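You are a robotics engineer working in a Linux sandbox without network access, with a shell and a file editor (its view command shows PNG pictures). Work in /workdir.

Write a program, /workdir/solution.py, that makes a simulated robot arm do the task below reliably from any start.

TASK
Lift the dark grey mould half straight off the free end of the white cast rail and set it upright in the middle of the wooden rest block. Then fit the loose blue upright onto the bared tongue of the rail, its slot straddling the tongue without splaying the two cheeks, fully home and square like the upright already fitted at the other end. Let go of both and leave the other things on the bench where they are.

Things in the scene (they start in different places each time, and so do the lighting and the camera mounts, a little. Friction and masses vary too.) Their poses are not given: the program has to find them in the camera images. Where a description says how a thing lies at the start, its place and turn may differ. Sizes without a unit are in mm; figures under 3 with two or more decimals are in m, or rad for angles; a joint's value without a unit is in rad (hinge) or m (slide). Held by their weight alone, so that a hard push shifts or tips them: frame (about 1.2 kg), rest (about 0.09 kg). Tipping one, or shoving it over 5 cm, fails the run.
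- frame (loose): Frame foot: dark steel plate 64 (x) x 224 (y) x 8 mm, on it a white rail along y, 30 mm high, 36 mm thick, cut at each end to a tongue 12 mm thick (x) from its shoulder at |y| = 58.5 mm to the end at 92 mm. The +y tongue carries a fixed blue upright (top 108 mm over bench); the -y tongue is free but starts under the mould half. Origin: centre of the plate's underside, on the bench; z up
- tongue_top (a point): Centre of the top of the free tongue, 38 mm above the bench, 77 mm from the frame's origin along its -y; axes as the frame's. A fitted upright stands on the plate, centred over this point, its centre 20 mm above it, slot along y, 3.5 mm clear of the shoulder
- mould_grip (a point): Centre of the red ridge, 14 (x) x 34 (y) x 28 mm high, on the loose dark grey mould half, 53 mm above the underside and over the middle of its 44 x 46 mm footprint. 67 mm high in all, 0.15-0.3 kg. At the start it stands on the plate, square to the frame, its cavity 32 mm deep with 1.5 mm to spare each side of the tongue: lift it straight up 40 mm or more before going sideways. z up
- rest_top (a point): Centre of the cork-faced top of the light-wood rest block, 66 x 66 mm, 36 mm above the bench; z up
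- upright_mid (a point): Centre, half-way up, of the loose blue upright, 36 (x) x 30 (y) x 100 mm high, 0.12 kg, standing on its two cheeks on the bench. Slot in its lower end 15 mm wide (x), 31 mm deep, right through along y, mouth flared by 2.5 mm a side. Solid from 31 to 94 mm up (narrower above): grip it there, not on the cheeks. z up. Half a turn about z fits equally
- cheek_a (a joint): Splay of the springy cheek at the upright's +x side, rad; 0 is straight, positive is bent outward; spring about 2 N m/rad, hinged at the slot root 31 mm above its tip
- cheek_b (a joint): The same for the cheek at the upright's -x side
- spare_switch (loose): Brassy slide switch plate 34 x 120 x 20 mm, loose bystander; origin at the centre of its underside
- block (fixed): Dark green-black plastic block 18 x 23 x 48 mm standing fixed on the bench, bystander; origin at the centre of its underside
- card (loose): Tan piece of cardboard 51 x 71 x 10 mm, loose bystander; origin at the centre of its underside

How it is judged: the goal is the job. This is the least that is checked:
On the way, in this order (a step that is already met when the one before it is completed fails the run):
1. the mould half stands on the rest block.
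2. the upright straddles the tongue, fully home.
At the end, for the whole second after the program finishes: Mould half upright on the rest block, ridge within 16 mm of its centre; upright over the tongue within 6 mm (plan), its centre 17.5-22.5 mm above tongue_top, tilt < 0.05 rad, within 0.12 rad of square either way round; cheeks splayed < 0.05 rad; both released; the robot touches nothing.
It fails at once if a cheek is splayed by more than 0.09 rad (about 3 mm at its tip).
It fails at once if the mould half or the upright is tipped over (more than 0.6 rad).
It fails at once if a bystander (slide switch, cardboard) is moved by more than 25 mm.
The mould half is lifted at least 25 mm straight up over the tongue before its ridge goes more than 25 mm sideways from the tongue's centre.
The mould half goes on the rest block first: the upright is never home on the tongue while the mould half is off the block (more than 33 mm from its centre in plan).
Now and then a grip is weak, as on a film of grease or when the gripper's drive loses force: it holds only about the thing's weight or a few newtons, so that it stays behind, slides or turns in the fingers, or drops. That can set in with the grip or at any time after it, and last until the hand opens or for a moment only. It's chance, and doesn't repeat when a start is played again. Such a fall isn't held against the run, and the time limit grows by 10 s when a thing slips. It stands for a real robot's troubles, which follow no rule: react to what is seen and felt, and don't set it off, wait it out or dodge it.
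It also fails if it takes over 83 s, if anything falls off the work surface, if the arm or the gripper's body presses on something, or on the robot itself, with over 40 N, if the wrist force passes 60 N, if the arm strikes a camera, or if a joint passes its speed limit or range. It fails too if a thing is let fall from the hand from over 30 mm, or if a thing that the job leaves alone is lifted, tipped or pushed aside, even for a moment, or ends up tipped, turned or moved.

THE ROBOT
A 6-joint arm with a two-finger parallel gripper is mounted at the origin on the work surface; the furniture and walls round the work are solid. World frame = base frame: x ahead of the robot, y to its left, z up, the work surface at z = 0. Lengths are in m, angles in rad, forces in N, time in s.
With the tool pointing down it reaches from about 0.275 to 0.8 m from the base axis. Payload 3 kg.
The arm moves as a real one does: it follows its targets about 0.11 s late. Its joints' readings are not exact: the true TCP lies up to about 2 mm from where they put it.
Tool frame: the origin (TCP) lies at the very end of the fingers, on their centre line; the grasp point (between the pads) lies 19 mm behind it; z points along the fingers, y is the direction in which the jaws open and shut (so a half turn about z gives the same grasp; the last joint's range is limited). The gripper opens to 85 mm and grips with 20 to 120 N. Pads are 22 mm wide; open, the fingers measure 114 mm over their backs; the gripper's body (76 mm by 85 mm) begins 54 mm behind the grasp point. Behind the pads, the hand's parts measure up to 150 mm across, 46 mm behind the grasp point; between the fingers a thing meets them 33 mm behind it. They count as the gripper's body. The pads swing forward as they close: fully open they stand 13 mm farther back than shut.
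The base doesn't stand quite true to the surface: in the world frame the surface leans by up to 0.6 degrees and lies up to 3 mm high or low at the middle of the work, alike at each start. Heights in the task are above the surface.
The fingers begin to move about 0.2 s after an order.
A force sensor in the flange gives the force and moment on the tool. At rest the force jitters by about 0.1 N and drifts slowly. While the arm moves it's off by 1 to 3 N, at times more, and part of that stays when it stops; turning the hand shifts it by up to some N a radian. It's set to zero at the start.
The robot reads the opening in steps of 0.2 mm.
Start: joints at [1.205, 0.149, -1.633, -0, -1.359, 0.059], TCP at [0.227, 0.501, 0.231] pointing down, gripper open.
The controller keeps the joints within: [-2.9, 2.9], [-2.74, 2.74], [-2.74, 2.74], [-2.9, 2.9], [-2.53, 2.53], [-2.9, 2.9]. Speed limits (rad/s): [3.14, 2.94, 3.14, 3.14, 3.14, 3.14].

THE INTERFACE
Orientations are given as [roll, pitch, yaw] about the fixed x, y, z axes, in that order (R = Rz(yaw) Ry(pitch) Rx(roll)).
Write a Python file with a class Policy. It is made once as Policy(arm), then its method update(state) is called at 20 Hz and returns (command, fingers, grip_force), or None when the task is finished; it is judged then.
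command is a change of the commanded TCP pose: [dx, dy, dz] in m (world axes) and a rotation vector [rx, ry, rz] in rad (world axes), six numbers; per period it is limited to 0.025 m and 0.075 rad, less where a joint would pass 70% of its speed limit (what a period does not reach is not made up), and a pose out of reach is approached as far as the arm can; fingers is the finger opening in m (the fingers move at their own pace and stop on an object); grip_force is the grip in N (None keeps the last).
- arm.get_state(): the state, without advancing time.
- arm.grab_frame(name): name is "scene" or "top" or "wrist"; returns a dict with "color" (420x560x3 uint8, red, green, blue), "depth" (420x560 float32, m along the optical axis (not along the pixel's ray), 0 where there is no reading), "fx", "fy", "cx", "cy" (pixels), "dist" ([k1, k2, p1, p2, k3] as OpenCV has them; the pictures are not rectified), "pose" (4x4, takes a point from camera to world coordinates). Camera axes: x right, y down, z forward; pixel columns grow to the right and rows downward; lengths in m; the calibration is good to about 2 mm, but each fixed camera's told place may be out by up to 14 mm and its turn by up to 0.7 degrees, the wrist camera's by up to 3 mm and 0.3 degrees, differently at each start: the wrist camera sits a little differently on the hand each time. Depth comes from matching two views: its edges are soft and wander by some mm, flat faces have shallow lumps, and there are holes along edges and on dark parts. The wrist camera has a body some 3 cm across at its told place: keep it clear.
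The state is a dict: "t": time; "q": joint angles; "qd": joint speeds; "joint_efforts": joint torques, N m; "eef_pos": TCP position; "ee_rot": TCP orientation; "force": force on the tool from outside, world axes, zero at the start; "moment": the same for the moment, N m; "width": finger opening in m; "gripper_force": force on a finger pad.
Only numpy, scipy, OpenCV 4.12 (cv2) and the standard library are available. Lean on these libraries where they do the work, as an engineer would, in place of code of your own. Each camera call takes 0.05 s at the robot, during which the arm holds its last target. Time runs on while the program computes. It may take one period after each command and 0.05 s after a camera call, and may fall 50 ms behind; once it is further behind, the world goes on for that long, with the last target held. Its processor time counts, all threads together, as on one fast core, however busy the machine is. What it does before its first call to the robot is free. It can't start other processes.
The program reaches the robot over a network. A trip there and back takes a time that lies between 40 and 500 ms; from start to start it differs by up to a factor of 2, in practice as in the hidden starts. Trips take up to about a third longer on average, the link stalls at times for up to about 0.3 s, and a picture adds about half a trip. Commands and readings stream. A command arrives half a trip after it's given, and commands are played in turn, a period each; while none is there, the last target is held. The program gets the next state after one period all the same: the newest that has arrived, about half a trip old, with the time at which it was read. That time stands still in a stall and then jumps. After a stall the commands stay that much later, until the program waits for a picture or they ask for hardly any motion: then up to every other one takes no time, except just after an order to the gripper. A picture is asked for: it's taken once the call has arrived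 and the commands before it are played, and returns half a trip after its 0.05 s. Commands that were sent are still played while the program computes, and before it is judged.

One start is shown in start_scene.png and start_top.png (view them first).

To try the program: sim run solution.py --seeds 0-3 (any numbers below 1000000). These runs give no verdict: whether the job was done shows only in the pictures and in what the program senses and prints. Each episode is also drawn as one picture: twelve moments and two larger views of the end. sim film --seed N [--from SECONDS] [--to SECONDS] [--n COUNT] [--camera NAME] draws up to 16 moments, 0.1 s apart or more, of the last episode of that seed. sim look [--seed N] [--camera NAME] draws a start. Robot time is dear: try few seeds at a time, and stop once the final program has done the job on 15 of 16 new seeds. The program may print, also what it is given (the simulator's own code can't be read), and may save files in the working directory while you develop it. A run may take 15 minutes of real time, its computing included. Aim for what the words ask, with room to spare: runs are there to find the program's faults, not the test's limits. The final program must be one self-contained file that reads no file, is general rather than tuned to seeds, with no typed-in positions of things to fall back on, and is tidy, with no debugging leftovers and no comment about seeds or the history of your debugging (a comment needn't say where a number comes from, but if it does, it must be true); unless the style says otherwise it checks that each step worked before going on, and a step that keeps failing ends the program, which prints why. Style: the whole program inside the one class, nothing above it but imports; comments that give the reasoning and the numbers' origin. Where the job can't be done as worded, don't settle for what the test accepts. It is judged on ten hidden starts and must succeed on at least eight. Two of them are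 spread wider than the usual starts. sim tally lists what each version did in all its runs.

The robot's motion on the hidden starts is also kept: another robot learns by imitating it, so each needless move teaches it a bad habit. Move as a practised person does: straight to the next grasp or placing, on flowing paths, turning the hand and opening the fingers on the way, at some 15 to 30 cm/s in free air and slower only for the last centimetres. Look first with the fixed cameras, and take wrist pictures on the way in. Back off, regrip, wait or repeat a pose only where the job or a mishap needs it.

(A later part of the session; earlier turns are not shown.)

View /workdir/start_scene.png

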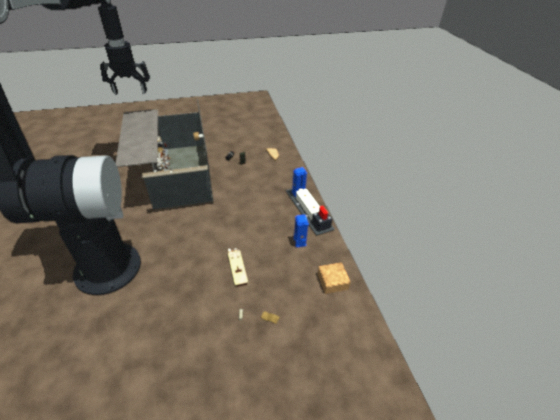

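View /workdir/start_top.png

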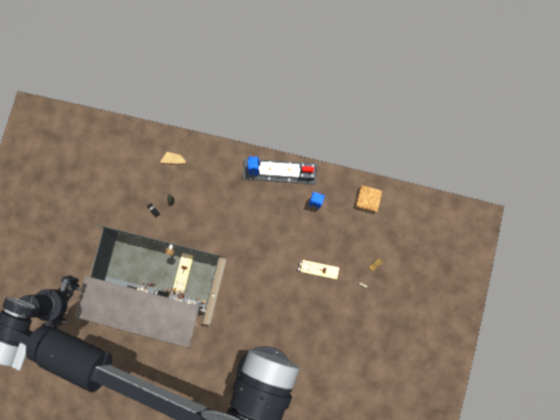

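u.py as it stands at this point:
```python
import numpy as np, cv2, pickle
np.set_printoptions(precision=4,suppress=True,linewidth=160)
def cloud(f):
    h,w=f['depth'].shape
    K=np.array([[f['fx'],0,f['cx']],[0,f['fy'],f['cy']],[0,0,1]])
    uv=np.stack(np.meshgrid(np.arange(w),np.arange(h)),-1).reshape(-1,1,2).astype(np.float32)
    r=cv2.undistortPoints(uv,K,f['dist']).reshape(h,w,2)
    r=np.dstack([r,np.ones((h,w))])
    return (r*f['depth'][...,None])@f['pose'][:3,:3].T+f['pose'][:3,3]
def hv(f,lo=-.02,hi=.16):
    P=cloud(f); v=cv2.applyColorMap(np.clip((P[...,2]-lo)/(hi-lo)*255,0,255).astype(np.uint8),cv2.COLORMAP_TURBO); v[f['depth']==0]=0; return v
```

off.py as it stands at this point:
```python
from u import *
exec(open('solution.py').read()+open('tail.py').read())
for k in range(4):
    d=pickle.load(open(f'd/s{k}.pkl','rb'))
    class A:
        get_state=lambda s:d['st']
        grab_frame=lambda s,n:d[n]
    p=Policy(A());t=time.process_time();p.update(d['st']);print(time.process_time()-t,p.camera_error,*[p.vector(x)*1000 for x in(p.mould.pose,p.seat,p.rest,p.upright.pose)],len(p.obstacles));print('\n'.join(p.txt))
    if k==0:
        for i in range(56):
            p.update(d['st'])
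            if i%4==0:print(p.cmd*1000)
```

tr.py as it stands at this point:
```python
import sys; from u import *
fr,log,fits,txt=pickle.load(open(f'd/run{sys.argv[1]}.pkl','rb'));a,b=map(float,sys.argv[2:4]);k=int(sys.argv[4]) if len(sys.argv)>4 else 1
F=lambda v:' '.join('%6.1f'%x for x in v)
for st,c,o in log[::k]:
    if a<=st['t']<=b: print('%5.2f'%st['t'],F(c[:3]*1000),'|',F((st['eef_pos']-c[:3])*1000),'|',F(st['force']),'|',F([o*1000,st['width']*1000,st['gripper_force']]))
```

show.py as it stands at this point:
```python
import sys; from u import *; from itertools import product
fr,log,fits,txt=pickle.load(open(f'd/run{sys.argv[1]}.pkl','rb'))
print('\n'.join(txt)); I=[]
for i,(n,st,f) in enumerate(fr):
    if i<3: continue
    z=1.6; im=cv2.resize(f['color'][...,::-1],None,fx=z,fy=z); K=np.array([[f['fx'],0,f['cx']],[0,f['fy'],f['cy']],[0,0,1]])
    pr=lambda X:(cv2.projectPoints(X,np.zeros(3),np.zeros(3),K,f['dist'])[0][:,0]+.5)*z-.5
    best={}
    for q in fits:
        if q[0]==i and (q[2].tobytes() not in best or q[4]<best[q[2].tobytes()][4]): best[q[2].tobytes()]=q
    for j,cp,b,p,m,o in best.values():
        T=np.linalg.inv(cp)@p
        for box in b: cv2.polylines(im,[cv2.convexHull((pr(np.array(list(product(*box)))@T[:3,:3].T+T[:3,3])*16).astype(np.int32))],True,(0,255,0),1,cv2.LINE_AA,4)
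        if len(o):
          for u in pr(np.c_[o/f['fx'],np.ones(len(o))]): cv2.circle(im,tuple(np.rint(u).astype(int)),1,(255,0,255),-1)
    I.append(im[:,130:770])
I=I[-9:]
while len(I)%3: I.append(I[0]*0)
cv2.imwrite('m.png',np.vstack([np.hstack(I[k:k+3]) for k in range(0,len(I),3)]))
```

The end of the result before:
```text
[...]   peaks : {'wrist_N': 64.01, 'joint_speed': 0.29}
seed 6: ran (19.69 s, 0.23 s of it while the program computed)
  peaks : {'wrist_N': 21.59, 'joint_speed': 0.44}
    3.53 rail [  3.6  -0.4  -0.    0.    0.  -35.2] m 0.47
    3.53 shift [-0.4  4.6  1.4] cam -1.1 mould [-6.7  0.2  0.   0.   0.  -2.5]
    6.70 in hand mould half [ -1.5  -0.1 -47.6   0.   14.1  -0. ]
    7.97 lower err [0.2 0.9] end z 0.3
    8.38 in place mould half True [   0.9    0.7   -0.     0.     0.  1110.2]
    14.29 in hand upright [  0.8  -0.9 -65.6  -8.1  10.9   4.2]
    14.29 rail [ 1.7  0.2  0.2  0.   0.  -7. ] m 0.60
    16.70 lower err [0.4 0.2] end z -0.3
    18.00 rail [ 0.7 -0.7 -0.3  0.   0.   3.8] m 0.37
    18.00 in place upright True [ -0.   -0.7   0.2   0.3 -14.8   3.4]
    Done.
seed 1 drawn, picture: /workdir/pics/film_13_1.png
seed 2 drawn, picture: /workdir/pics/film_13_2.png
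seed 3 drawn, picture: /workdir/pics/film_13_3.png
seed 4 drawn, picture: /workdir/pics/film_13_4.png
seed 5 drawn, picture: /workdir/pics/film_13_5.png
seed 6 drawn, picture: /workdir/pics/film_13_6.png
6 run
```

```bash
cd /workdir; ls d; python3 -c "
from u import *
rows=[]
for s in (0,1):
  d=pickle.load(open(f'd/s{s}.pkl','rb'));r=[]
  for n,c in [('top',np.s_[205:365,60:260]),('scene',np.s_[80:240,80:280])]:
    f=d[n]; r+=[cv2.resize(x[c],None,fx=2.4,fy=2.4,interpolation=cv2.INTER_NEAREST) for x in (f['color'][...,::-1],hv(f,.1,.28))]
  rows.append(np.hstack(r))
cv2.imwrite('m.png',np.vstack(rows))
"; sed -i 's/k==0/k==1/' off.py; python3 off.py | grep '^\['
```

View /workdir/pics/film_13_1.png

View /workdir/m.png

```text
ex.pkl
run0.pkl
run2.pkl
run3.pkl
run4.pkl
run6.pkl
run900.pkl
s0.pkl
s1.pkl
s2.pkl
s3.pkl
[ 228.8  498.5  230.4    0.     1.1 1148.9]
[ 247.1  478.9  227.4    0.     1.  1172.5]
[ 281.5  441.9  221.9    0.     0.9 1217.1]
[ 318.4  402.3  216.     0.     0.8 1264.9]
[ 355.4  362.6  210.     0.     0.7 1312.6]
[ 392.3  323.   204.1    0.     0.6 1360.4]
[ 428.6  284.   193.1    0.     0.5 1407.4]
[ 464.1  246.   176.6    0.     0.4 1453.3]
[ 499.5  207.9  160.1    0.     0.3 1499.2]
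[ 535.   169.8  143.6    0.     0.2 1545.1]
[ 569.8  132.5  127.5    0.     0.1 1590.1]
[ 591.7  109.   117.3    0.     0.  1618.4]
[ 596.6  103.7  115.     0.    -0.  1624.8]
[ 596.6  103.7  115.     0.    -0.  1624.8]
```

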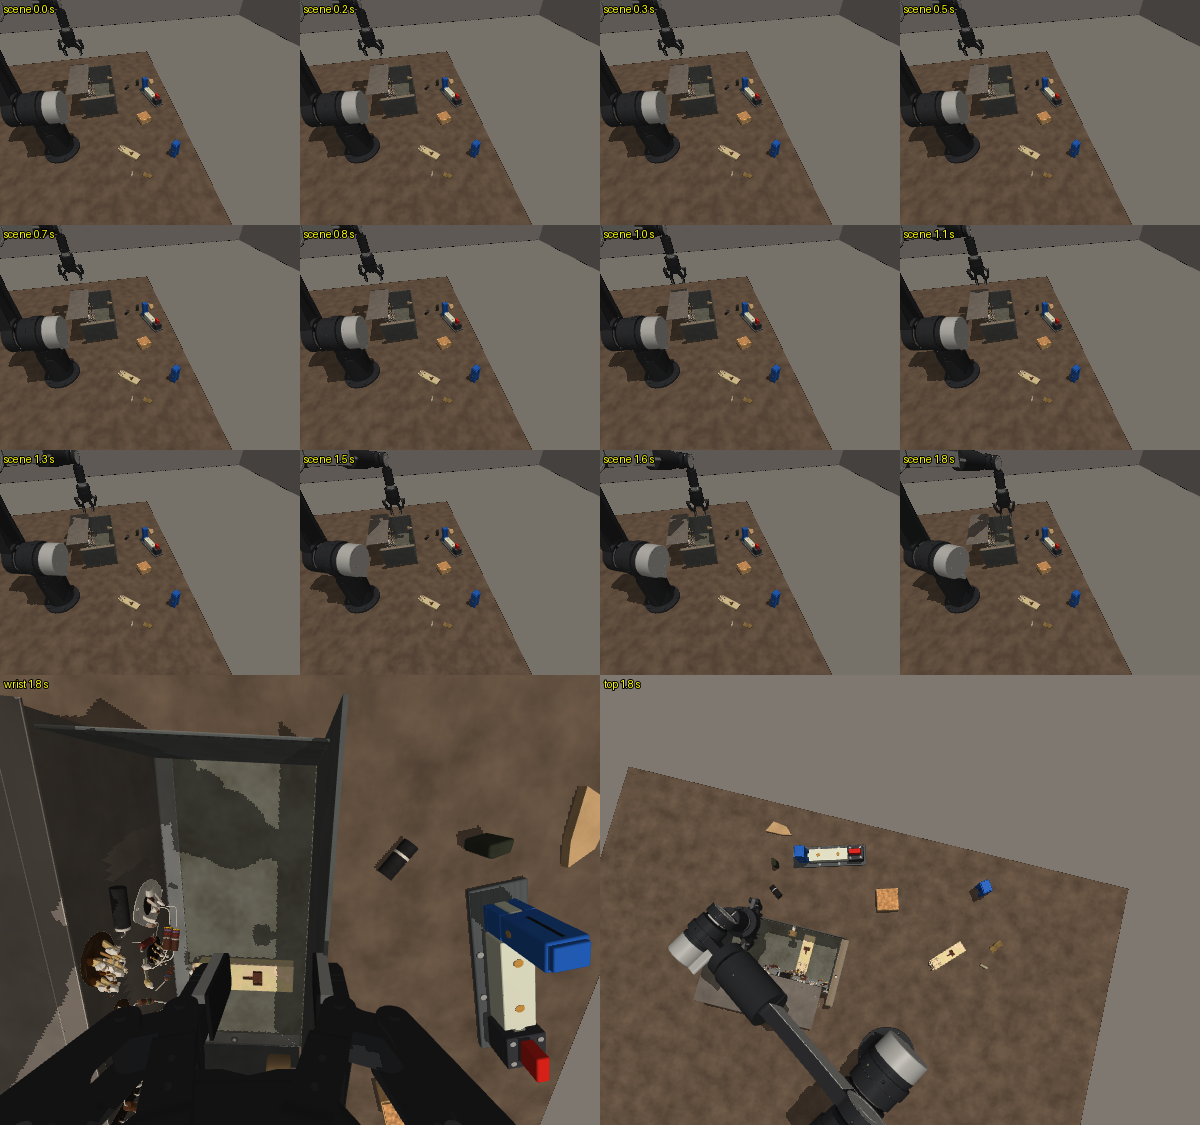

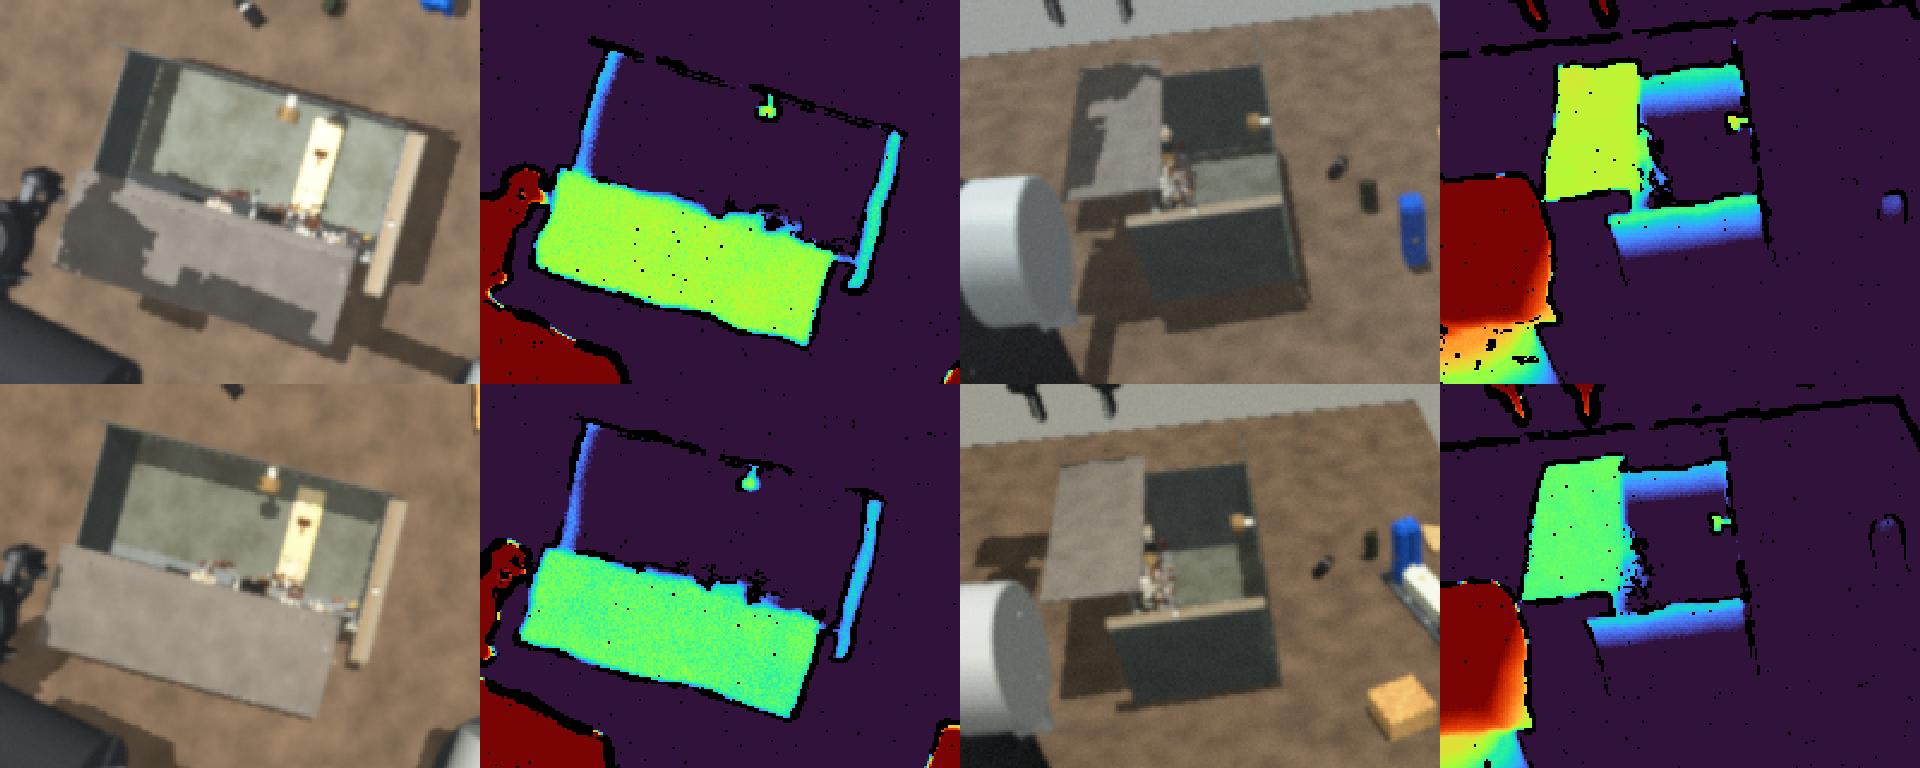

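```bash
cd /workdir; python3 -c "
from u import *
rows=[]
for s in range(4):
  d=pickle.load(open(f'd/s{s}.pkl','rb'));f=d['wrist'];P=cloud(f)[f['depth']>0];P=P[P[:,0]>.33];print(P[np.argsort(P[:,2])[-200::50]])
  im=np.zeros((700,700,3),np.uint8)
  for n in('top','scene','wrist'):
    f=d[n];P=cloud(f)[f['depth']>0];P=P[P[:,2]>.03];P=P[np.argsort(P[:,2])]
    C=cv2.applyColorMap(np.clip(P[:,2:]/.25*255,0,255).astype(np.uint8),cv2.COLORMAP_TURBO)[:,0]
    u=((.6-P[:,1])*1000).astype(int);v=((.75-P[:,0])*1000).astype(int);k=(u>=0)&(u<700)&(v>=0)&(v<700);im[v[k],u[k]]=C[k]
  if s<2: rows.append(np.hstack([cv2.dilate(im,np.ones((2,2))),cv2.resize(hv(d['wrist'],0,.25),(933,700))]))
cv2.imwrite('m.png',np.vstack(rows))
o,l=pickle.load(open('d/ex.pkl','rb'))
for k in 'ac':
  f=o[k];P=cloud(f)[:250,:120][f['depth'][:250,:120]>0];print(P[np.argsort(P[:,2])[-200::50]])
"; sim film --seed 5 --from 2.0 --to 2.48 --n 4 --camera wrist
```

View /workdir/m.png

View /workdir/pics/film_13_5.png

```text
[[0.3902 0.2661 0.1864]
 [0.3669 0.252  0.1872]
 [0.3658 0.2499 0.1881]
 [0.3826 0.2419 0.1893]]
[[0.3842 0.2527 0.1883]
 [0.386  0.2643 0.1891]
 [0.3602 0.2536 0.1898]
 [0.3815 0.2454 0.1912]]
[[0.3891 0.2674 0.187 ]
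 [0.3665 0.2514 0.1876]
 [0.367  0.2469 0.1882]
 [0.3656 0.2493 0.1894]]
[[0.392  0.2786 0.1872]
 [0.3683 0.2486 0.1879]
 [0.3624 0.2523 0.1887]
 [0.3847 0.2484 0.1899]]
[[0.5097 0.0726 0.1009]
 [0.5072 0.0813 0.1012]
 [0.5037 0.0768 0.1016]
 [0.5072 0.0789 0.102 ]]
[[0.3627 0.1551 0.1141]
 [0.3626 0.1594 0.1152]
 [0.3596 0.1459 0.1165]
 [0.3616 0.153  0.1183]]
picture: /workdir/pics/part_0_5.png
```

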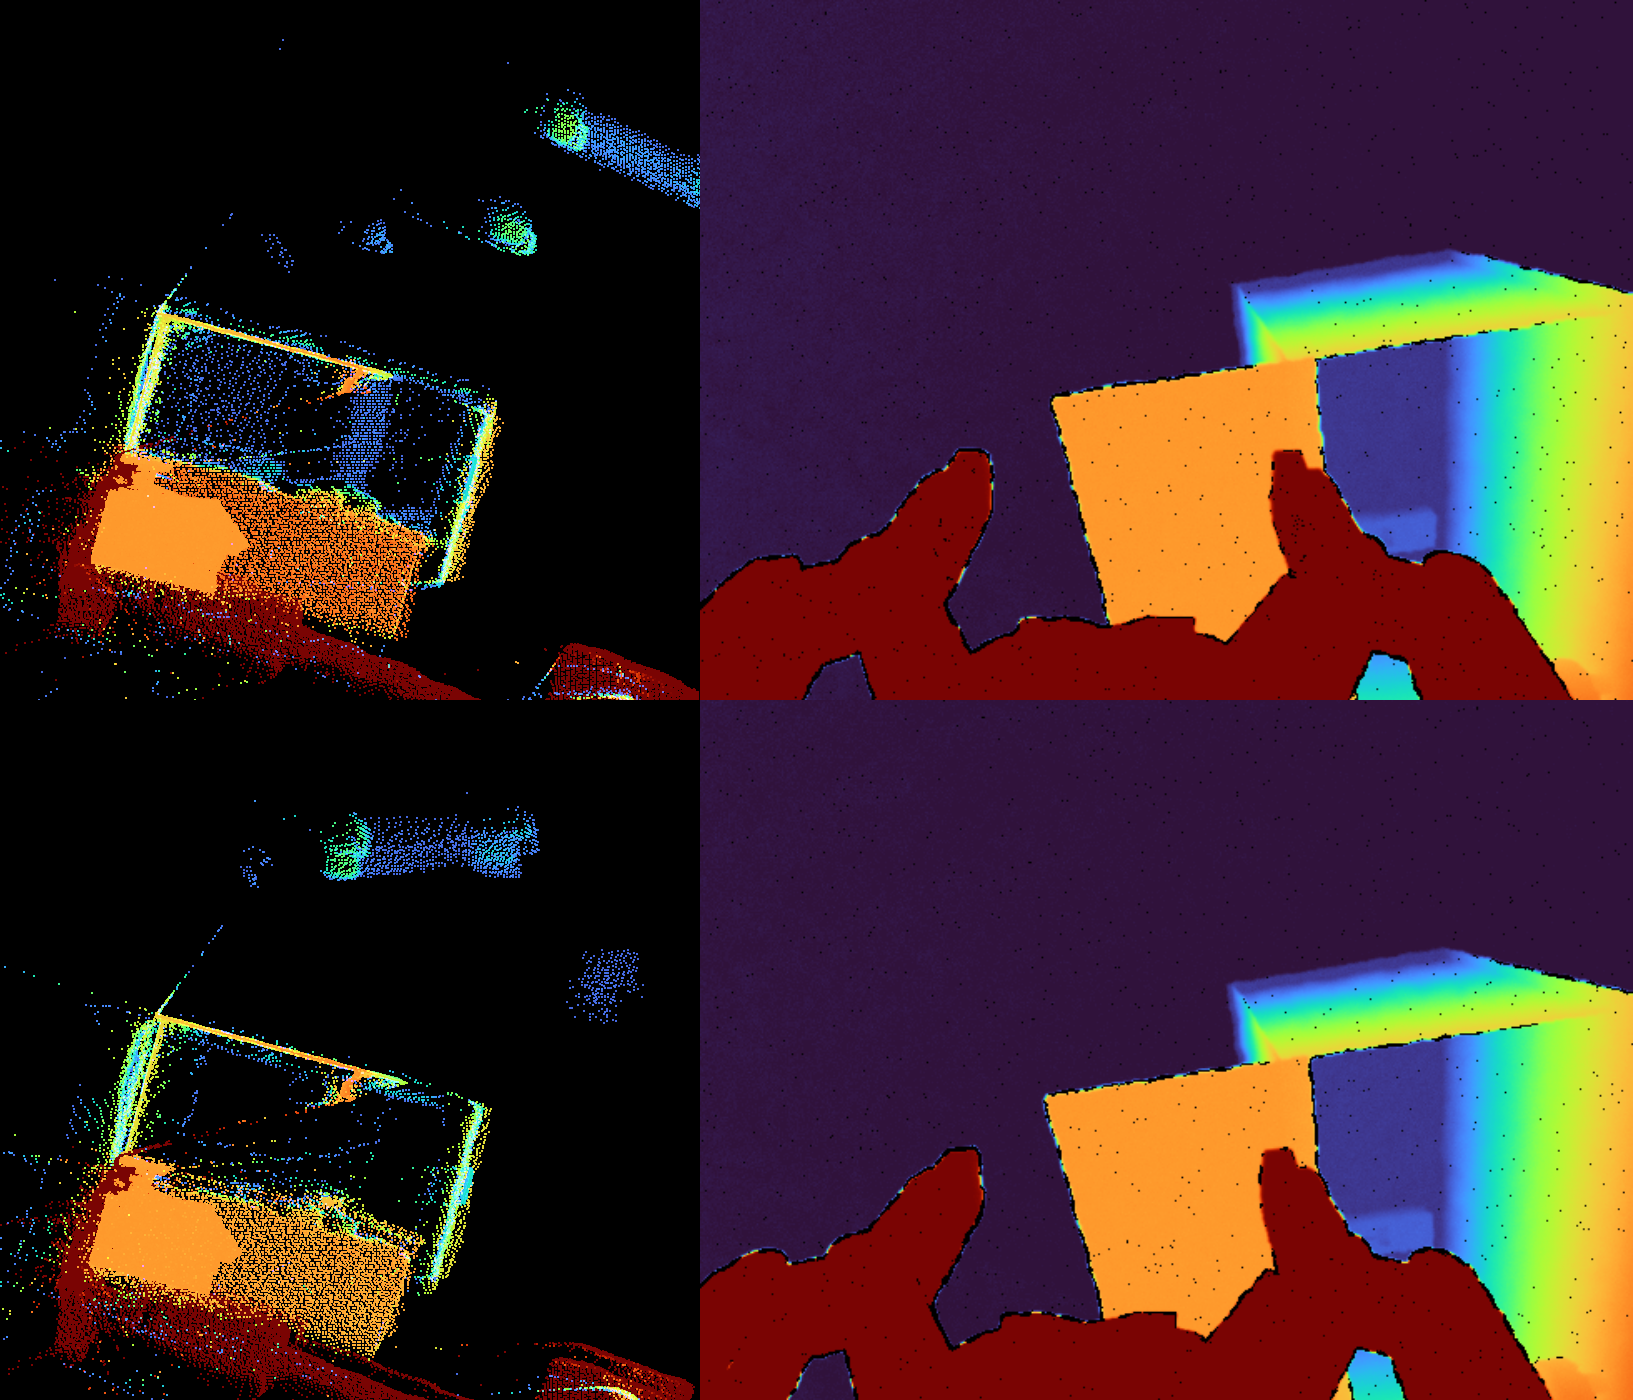

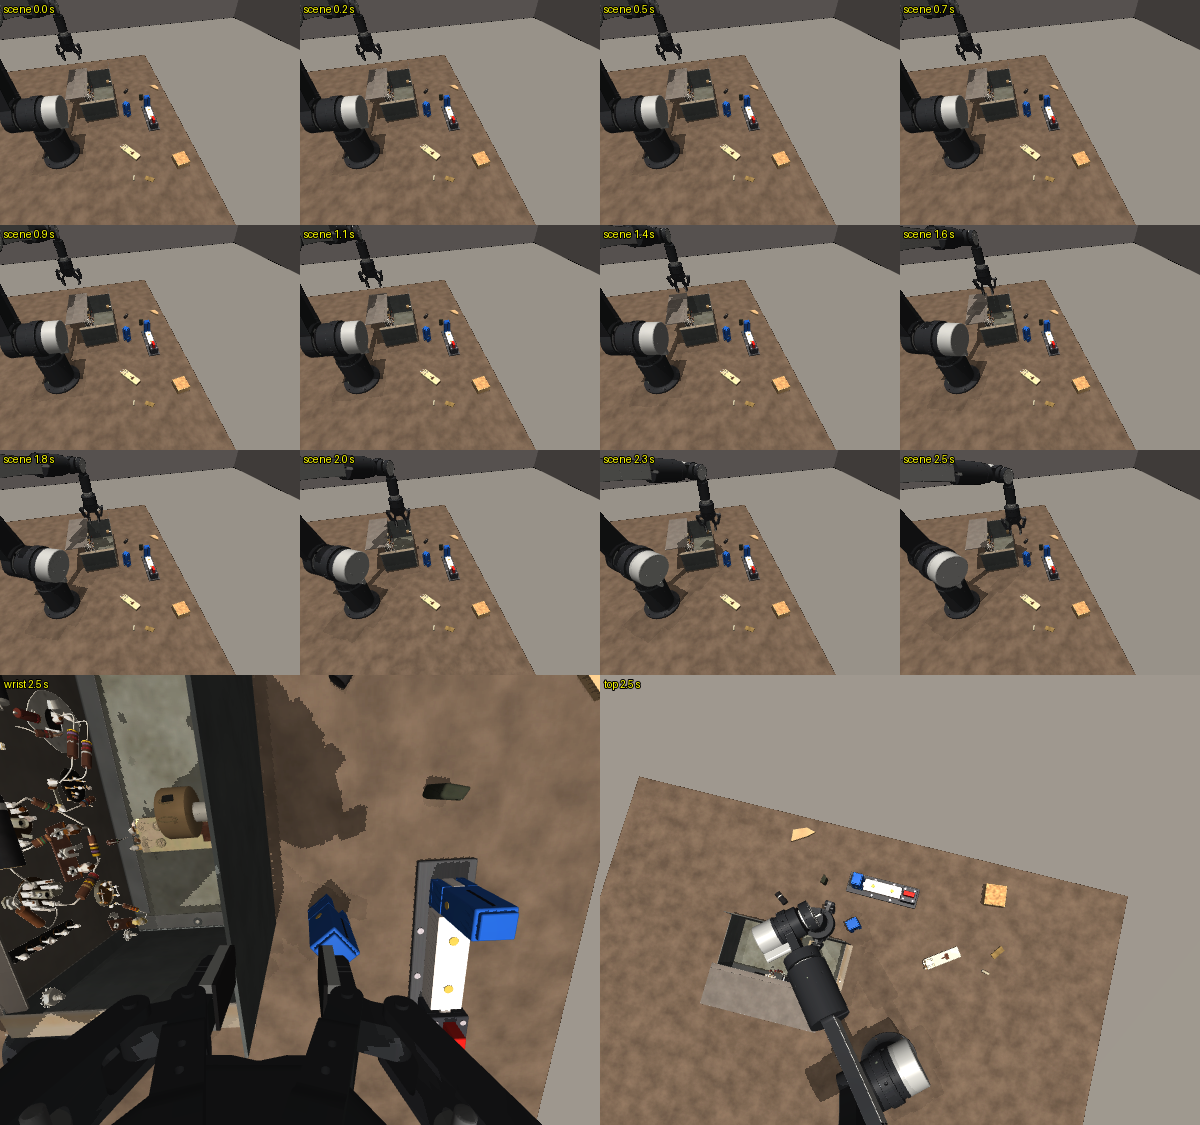

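```bash
cd /workdir; for s in $(seq 20 61); do sim look --seed $s --camera top; done | awk '{print $2}' > looks.txt; python3 -c "
import cv2,numpy as np
I=[cv2.putText(cv2.imread(l.strip())[125:305,150:430].copy(),str(20+i),(230,20),0,.6,(0,0,0),2) for i,l in enumerate(open('looks.txt'))]
cv2.imwrite('m.png',np.vstack([np.hstack(I[k*6:k*6+6]) for k in range(7)]))"
```

View /workdir/m.png

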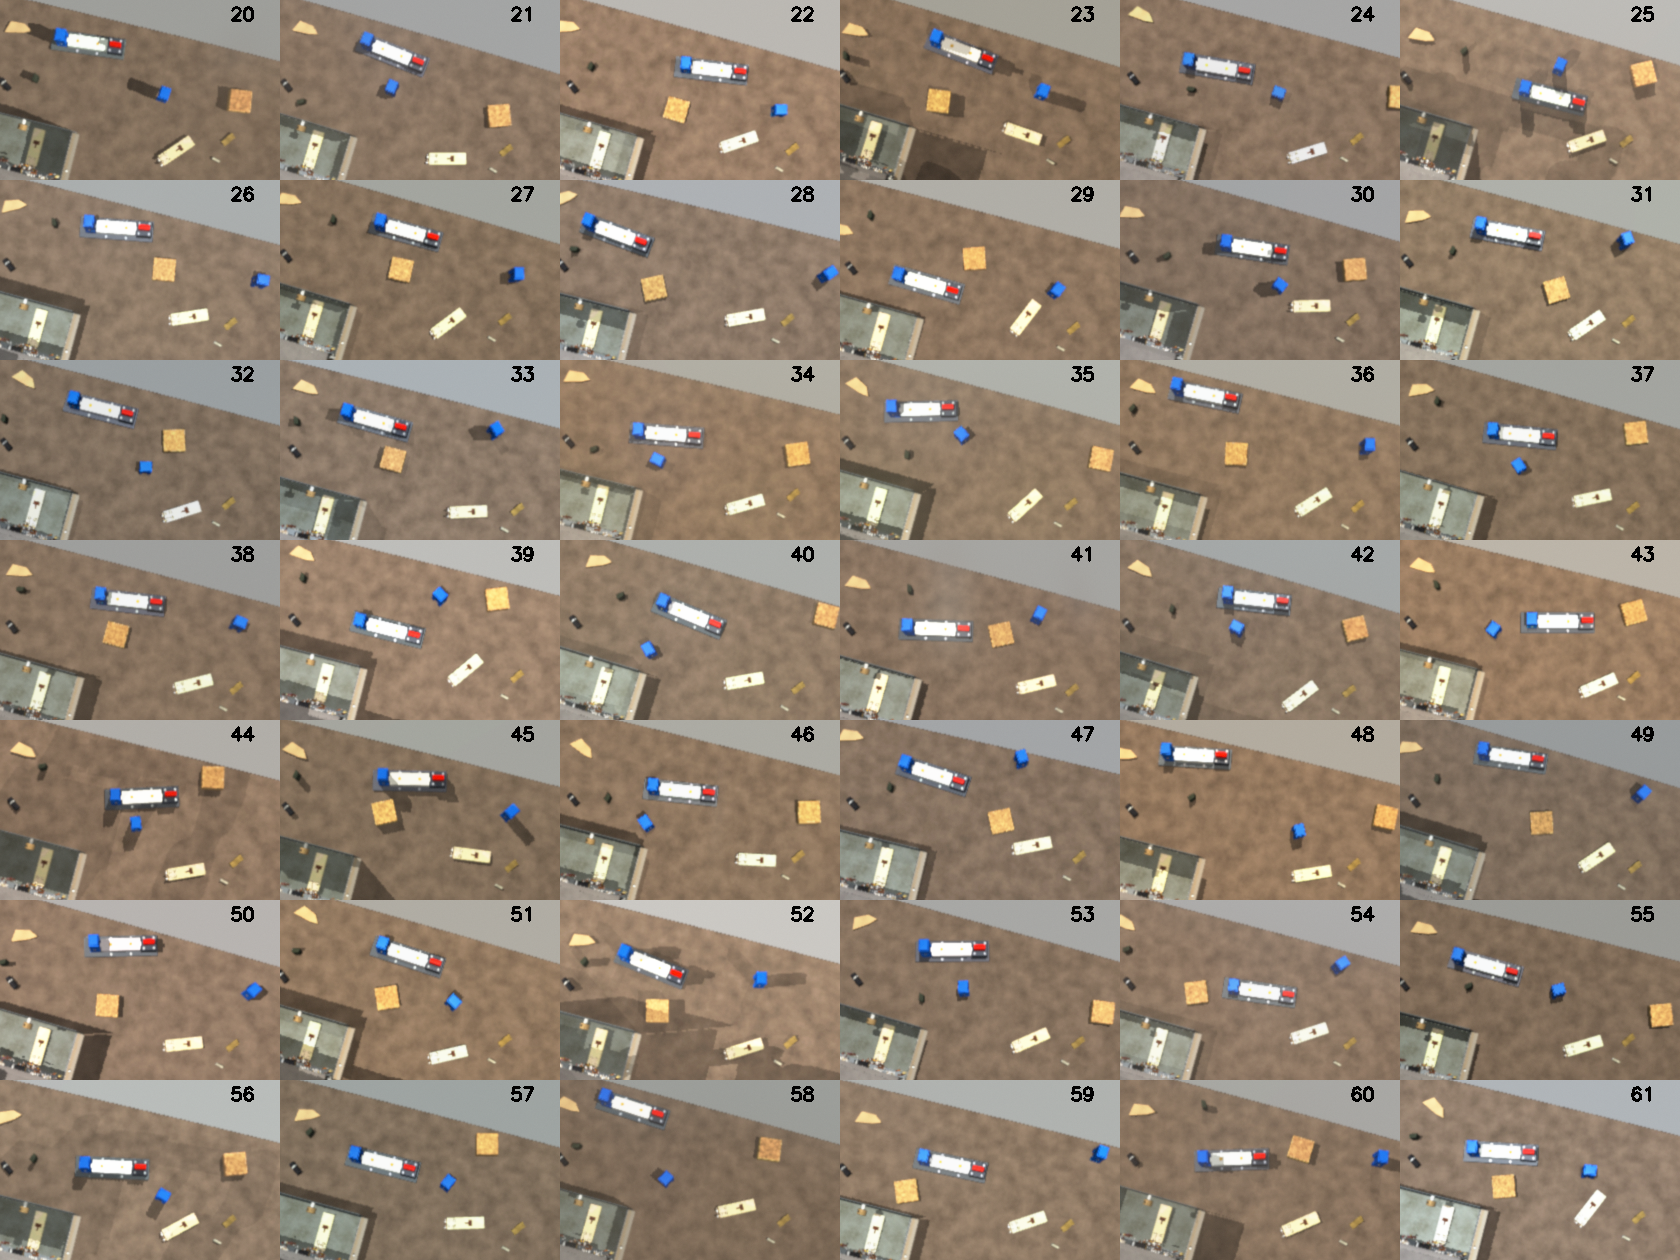

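```bash
cd /workdir; python3 -c "
from u import *
M=np.array([[ 0.0005,-0.9456,-0.3254,0.0832],[1.,0.0006,-0.0004,0.0127],[0.0006,-0.3254,0.9456,-0.1429],[0,0,0,1]])
fr,log,fits,txt=pickle.load(open('d/run4.pkl','rb'))
for n,st,f in fr:
  if n!='wrist':continue
  f=dict(f);f['pose']=M;P=cloud(f)[cv2.erode(((f['depth']>0)&(f['depth']<.16)).astype(np.uint8),np.ones((3,3)))>0]*1000
  print(round(st['width']*1000),[(z,int(abs(P[abs(-P[:,2]-z)<5,1]).max(initial=0)),int(P[abs(-P[:,2]-z)<5,0].max(initial=0))) for z in range(10,100,10)])
"; python3 tr.py 4 3.8 5.6; python3 show.py 3 >/dev/null; cp m.png m2.png; python3 show.py 6 > /dev/null
```

View /workdir/m2.png

View /workdir/m.png

```text
85 [(10, 47, 9), (20, 55, 11), (30, 56, 12), (40, 56, 12), (50, 74, 13), (60, 77, 14), (70, 76, 18), (80, 73, 18), (90, 72, 20)]
42 [(10, 33, 11), (20, 34, 11), (30, 33, 11), (40, 50, 14), (50, 57, 14), (60, 56, 17), (70, 63, 18), (80, 70, 18), (90, 66, 21)]
13 [(10, 19, 17), (20, 20, 17), (30, 19, 11), (40, 37, 13), (50, 43, 14), (60, 55, 17), (70, 56, 18), (80, 63, 18), (90, 65, 21)]
42 [(10, 29, 18), (20, 29, 18), (30, 29, 11), (40, 46, 14), (50, 50, 14), (60, 56, 17), (70, 64, 18), (80, 65, 18), (90, 67, 20)]
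60 [(10, 41, 11), (20, 42, 11), (30, 43, 11), (40, 52, 12), (50, 61, 14), (60, 86, 16), (70, 72, 18), (80, 68, 18), (90, 66, 20)]
36 [(10, 30, 16), (20, 30, 16), (30, 30, 16), (40, 48, 14), (50, 51, 14), (60, 55, 17), (70, 61, 18), (80, 63, 18), (90, 66, 21)]
60 [(10, 42, 11), (20, 42, 12), (30, 43, 11), (40, 49, 12), (50, 61, 14), (60, 63, 16), (70, 67, 18), (80, 67, 18), (90, 66, 20)]
 3.81  511.3   54.3   52.2 |    3.0    0.5   19.6 |    0.2   -0.3    0.5 |   42.0   42.0    0.0
 3.86  511.3   54.3   51.3 |    4.0    0.6   16.4 |    1.0    0.3   -0.1 |   42.0   42.0    0.0
 3.91  512.1   54.3   55.3 |    3.1    0.4    7.7 |    0.9    0.8   -0.9 |    0.0   42.0    0.0
 3.96  512.1   54.3   55.3 |    2.1    0.3    3.1 |    0.3    0.2   -0.3 |    0.0   42.0    0.0
 3.97  512.1   54.3   55.3 |    2.0    0.3    2.4 |    0.9   -0.2   -0.5 |    0.0   42.0    0.0
 3.97  512.1   54.3   55.3 |    2.0    0.3    2.4 |    0.9   -0.2   -0.5 |    0.0   42.0    0.0
 3.97  512.1   54.3   55.3 |    2.0    0.3    2.4 |    0.9   -0.2   -0.5 |    0.0   42.0    0.0
 3.97  512.1   54.3   55.3 |    2.0    0.3    2.4 |    0.9   -0.2   -0.5 |    0.0   42.0    0.0
 4.21  512.1   54.3   55.3 |    0.3    0.4   -1.6 |    1.0   -0.0    0.3 |    0.0   37.2    0.0
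 4.26  512.1   54.3   55.3 |    0.3    0.4   -1.6 |    0.9   -0.0    0.4 |    0.0   29.9    0.0
 4.30  512.1   54.3   55.3 |    0.3    0.4   -1.6 |    0.9   -0.1    0.4 |    0.0   23.8    0.0
 4.36  512.1   54.3   55.3 |   -0.0    0.3   -1.6 |    1.0   -0.1    0.4 |    0.0   14.9    0.0
 4.41  512.1   54.3   55.3 |   -0.3    0.3   -1.5 |    1.3    0.7    7.5 |    0.0   13.4   29.7
 4.46  512.1   54.3   55.3 |   -0.3    0.3   -1.5 |    2.3    0.9    5.1 |    0.0   13.4   29.4
 4.51  512.1   54.3   56.2 |   -0.3    0.3   -2.4 |    2.5    0.9    5.5 |    0.0   13.4   29.4
 4.56  512.0   54.3   58.6 |   -0.2    0.3   -4.8 |    2.3    0.9    5.5 |    0.0   13.4   29.4
 4.61  511.8   54.3   62.7 |    0.0    0.3   -8.9 |    2.4    0.7    5.7 |    0.0   13.4   29.4
 4.65  511.6   54.3   67.6 |    0.2    0.3  -13.8 |    2.2    1.1    5.6 |    0.0   13.4   29.4
 4.71  511.5   54.3   72.4 |    0.3    0.3  -18.6 |    2.4    0.9    5.7 |    0.0   13.4   29.4
 4.76  511.4   54.3   77.3 |    0.3    0.3  -23.5 |    2.4    0.4    2.3 |    0.0   13.4   28.9
 4.81  511.3   54.3   82.1 |   -0.6    0.2  -27.7 |    1.6   -0.4   -1.9 |    0.0   13.4   28.4
 4.86  511.3   54.3   86.9 |   -1.6   -0.0  -30.8 |    2.6    0.0   -2.4 |    0.0   13.4   28.3
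 4.91  511.3   54.3   91.8 |   -2.6   -0.2  -32.4 |    3.0    0.0   -3.6 |    0.0   13.4   28.3
 4.96  511.3   54.2   96.6 |   -3.3   -0.3  -32.8 |    1.2   -0.6   -2.8 |    0.0   13.4   28.3
 5.01  511.3   53.7  101.5 |   -3.0    0.3  -32.0 |    0.4    1.0   -3.2 |    0.0   13.4   28.4
 5.05  511.1   52.2  106.0 |   -2.3    2.0  -31.7 |    0.9    0.9   -2.5 |    0.0   13.4   28.4
 5.11  510.8   49.3  110.0 |   -1.0    4.9  -28.8 |    0.1    0.6   -3.0 |    0.0   13.4   28.4
 5.16  510.3   44.5  113.0 |    0.2    9.8  -26.3 |    1.4    0.5   -2.4 |    0.0   13.4   28.4
 5.21  509.5   37.4  114.3 |    1.4   17.1  -22.4 |    1.7    0.4   -2.0 |    0.0   13.4   28.4
 5.25  508.5   28.4  114.0 |    2.5   26.1  -17.9 |    0.8    0.4   -2.1 |    0.0   13.4   28.4
 5.31  507.3   17.8  113.5 |    3.6   36.0  -11.8 |    1.1    0.9   -2.4 |    0.0   13.4   28.4
 5.36  506.0    5.6  112.8 |    4.9   46.6   -6.7 |    0.4    2.0   -2.3 |    0.0   13.4   28.4
 5.41  504.5   -7.9  112.1 |    6.2   57.1   -2.1 |    1.1    1.7   -1.7 |    0.0   13.4   28.4
 5.46  503.0  -21.3  111.4 |    7.5   65.8    1.6 |    0.7    1.0   -1.3 |    0.0   13.4   28.4
 5.51  501.6  -34.8  110.8 |    9.7   72.6    4.9 |    0.5    1.2   -1.7 |    0.0   13.4   28.4
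 5.55  500.1  -48.3  110.1 |   12.1   79.0    7.3 |    1.1    2.0   -1.3 |    0.0   13.4   28.4
 5.60  498.6  -61.8  109.4 |   13.6   82.4    8.9 |    1.3    2.2   -1.5 |    0.0   13.4   28.4
```

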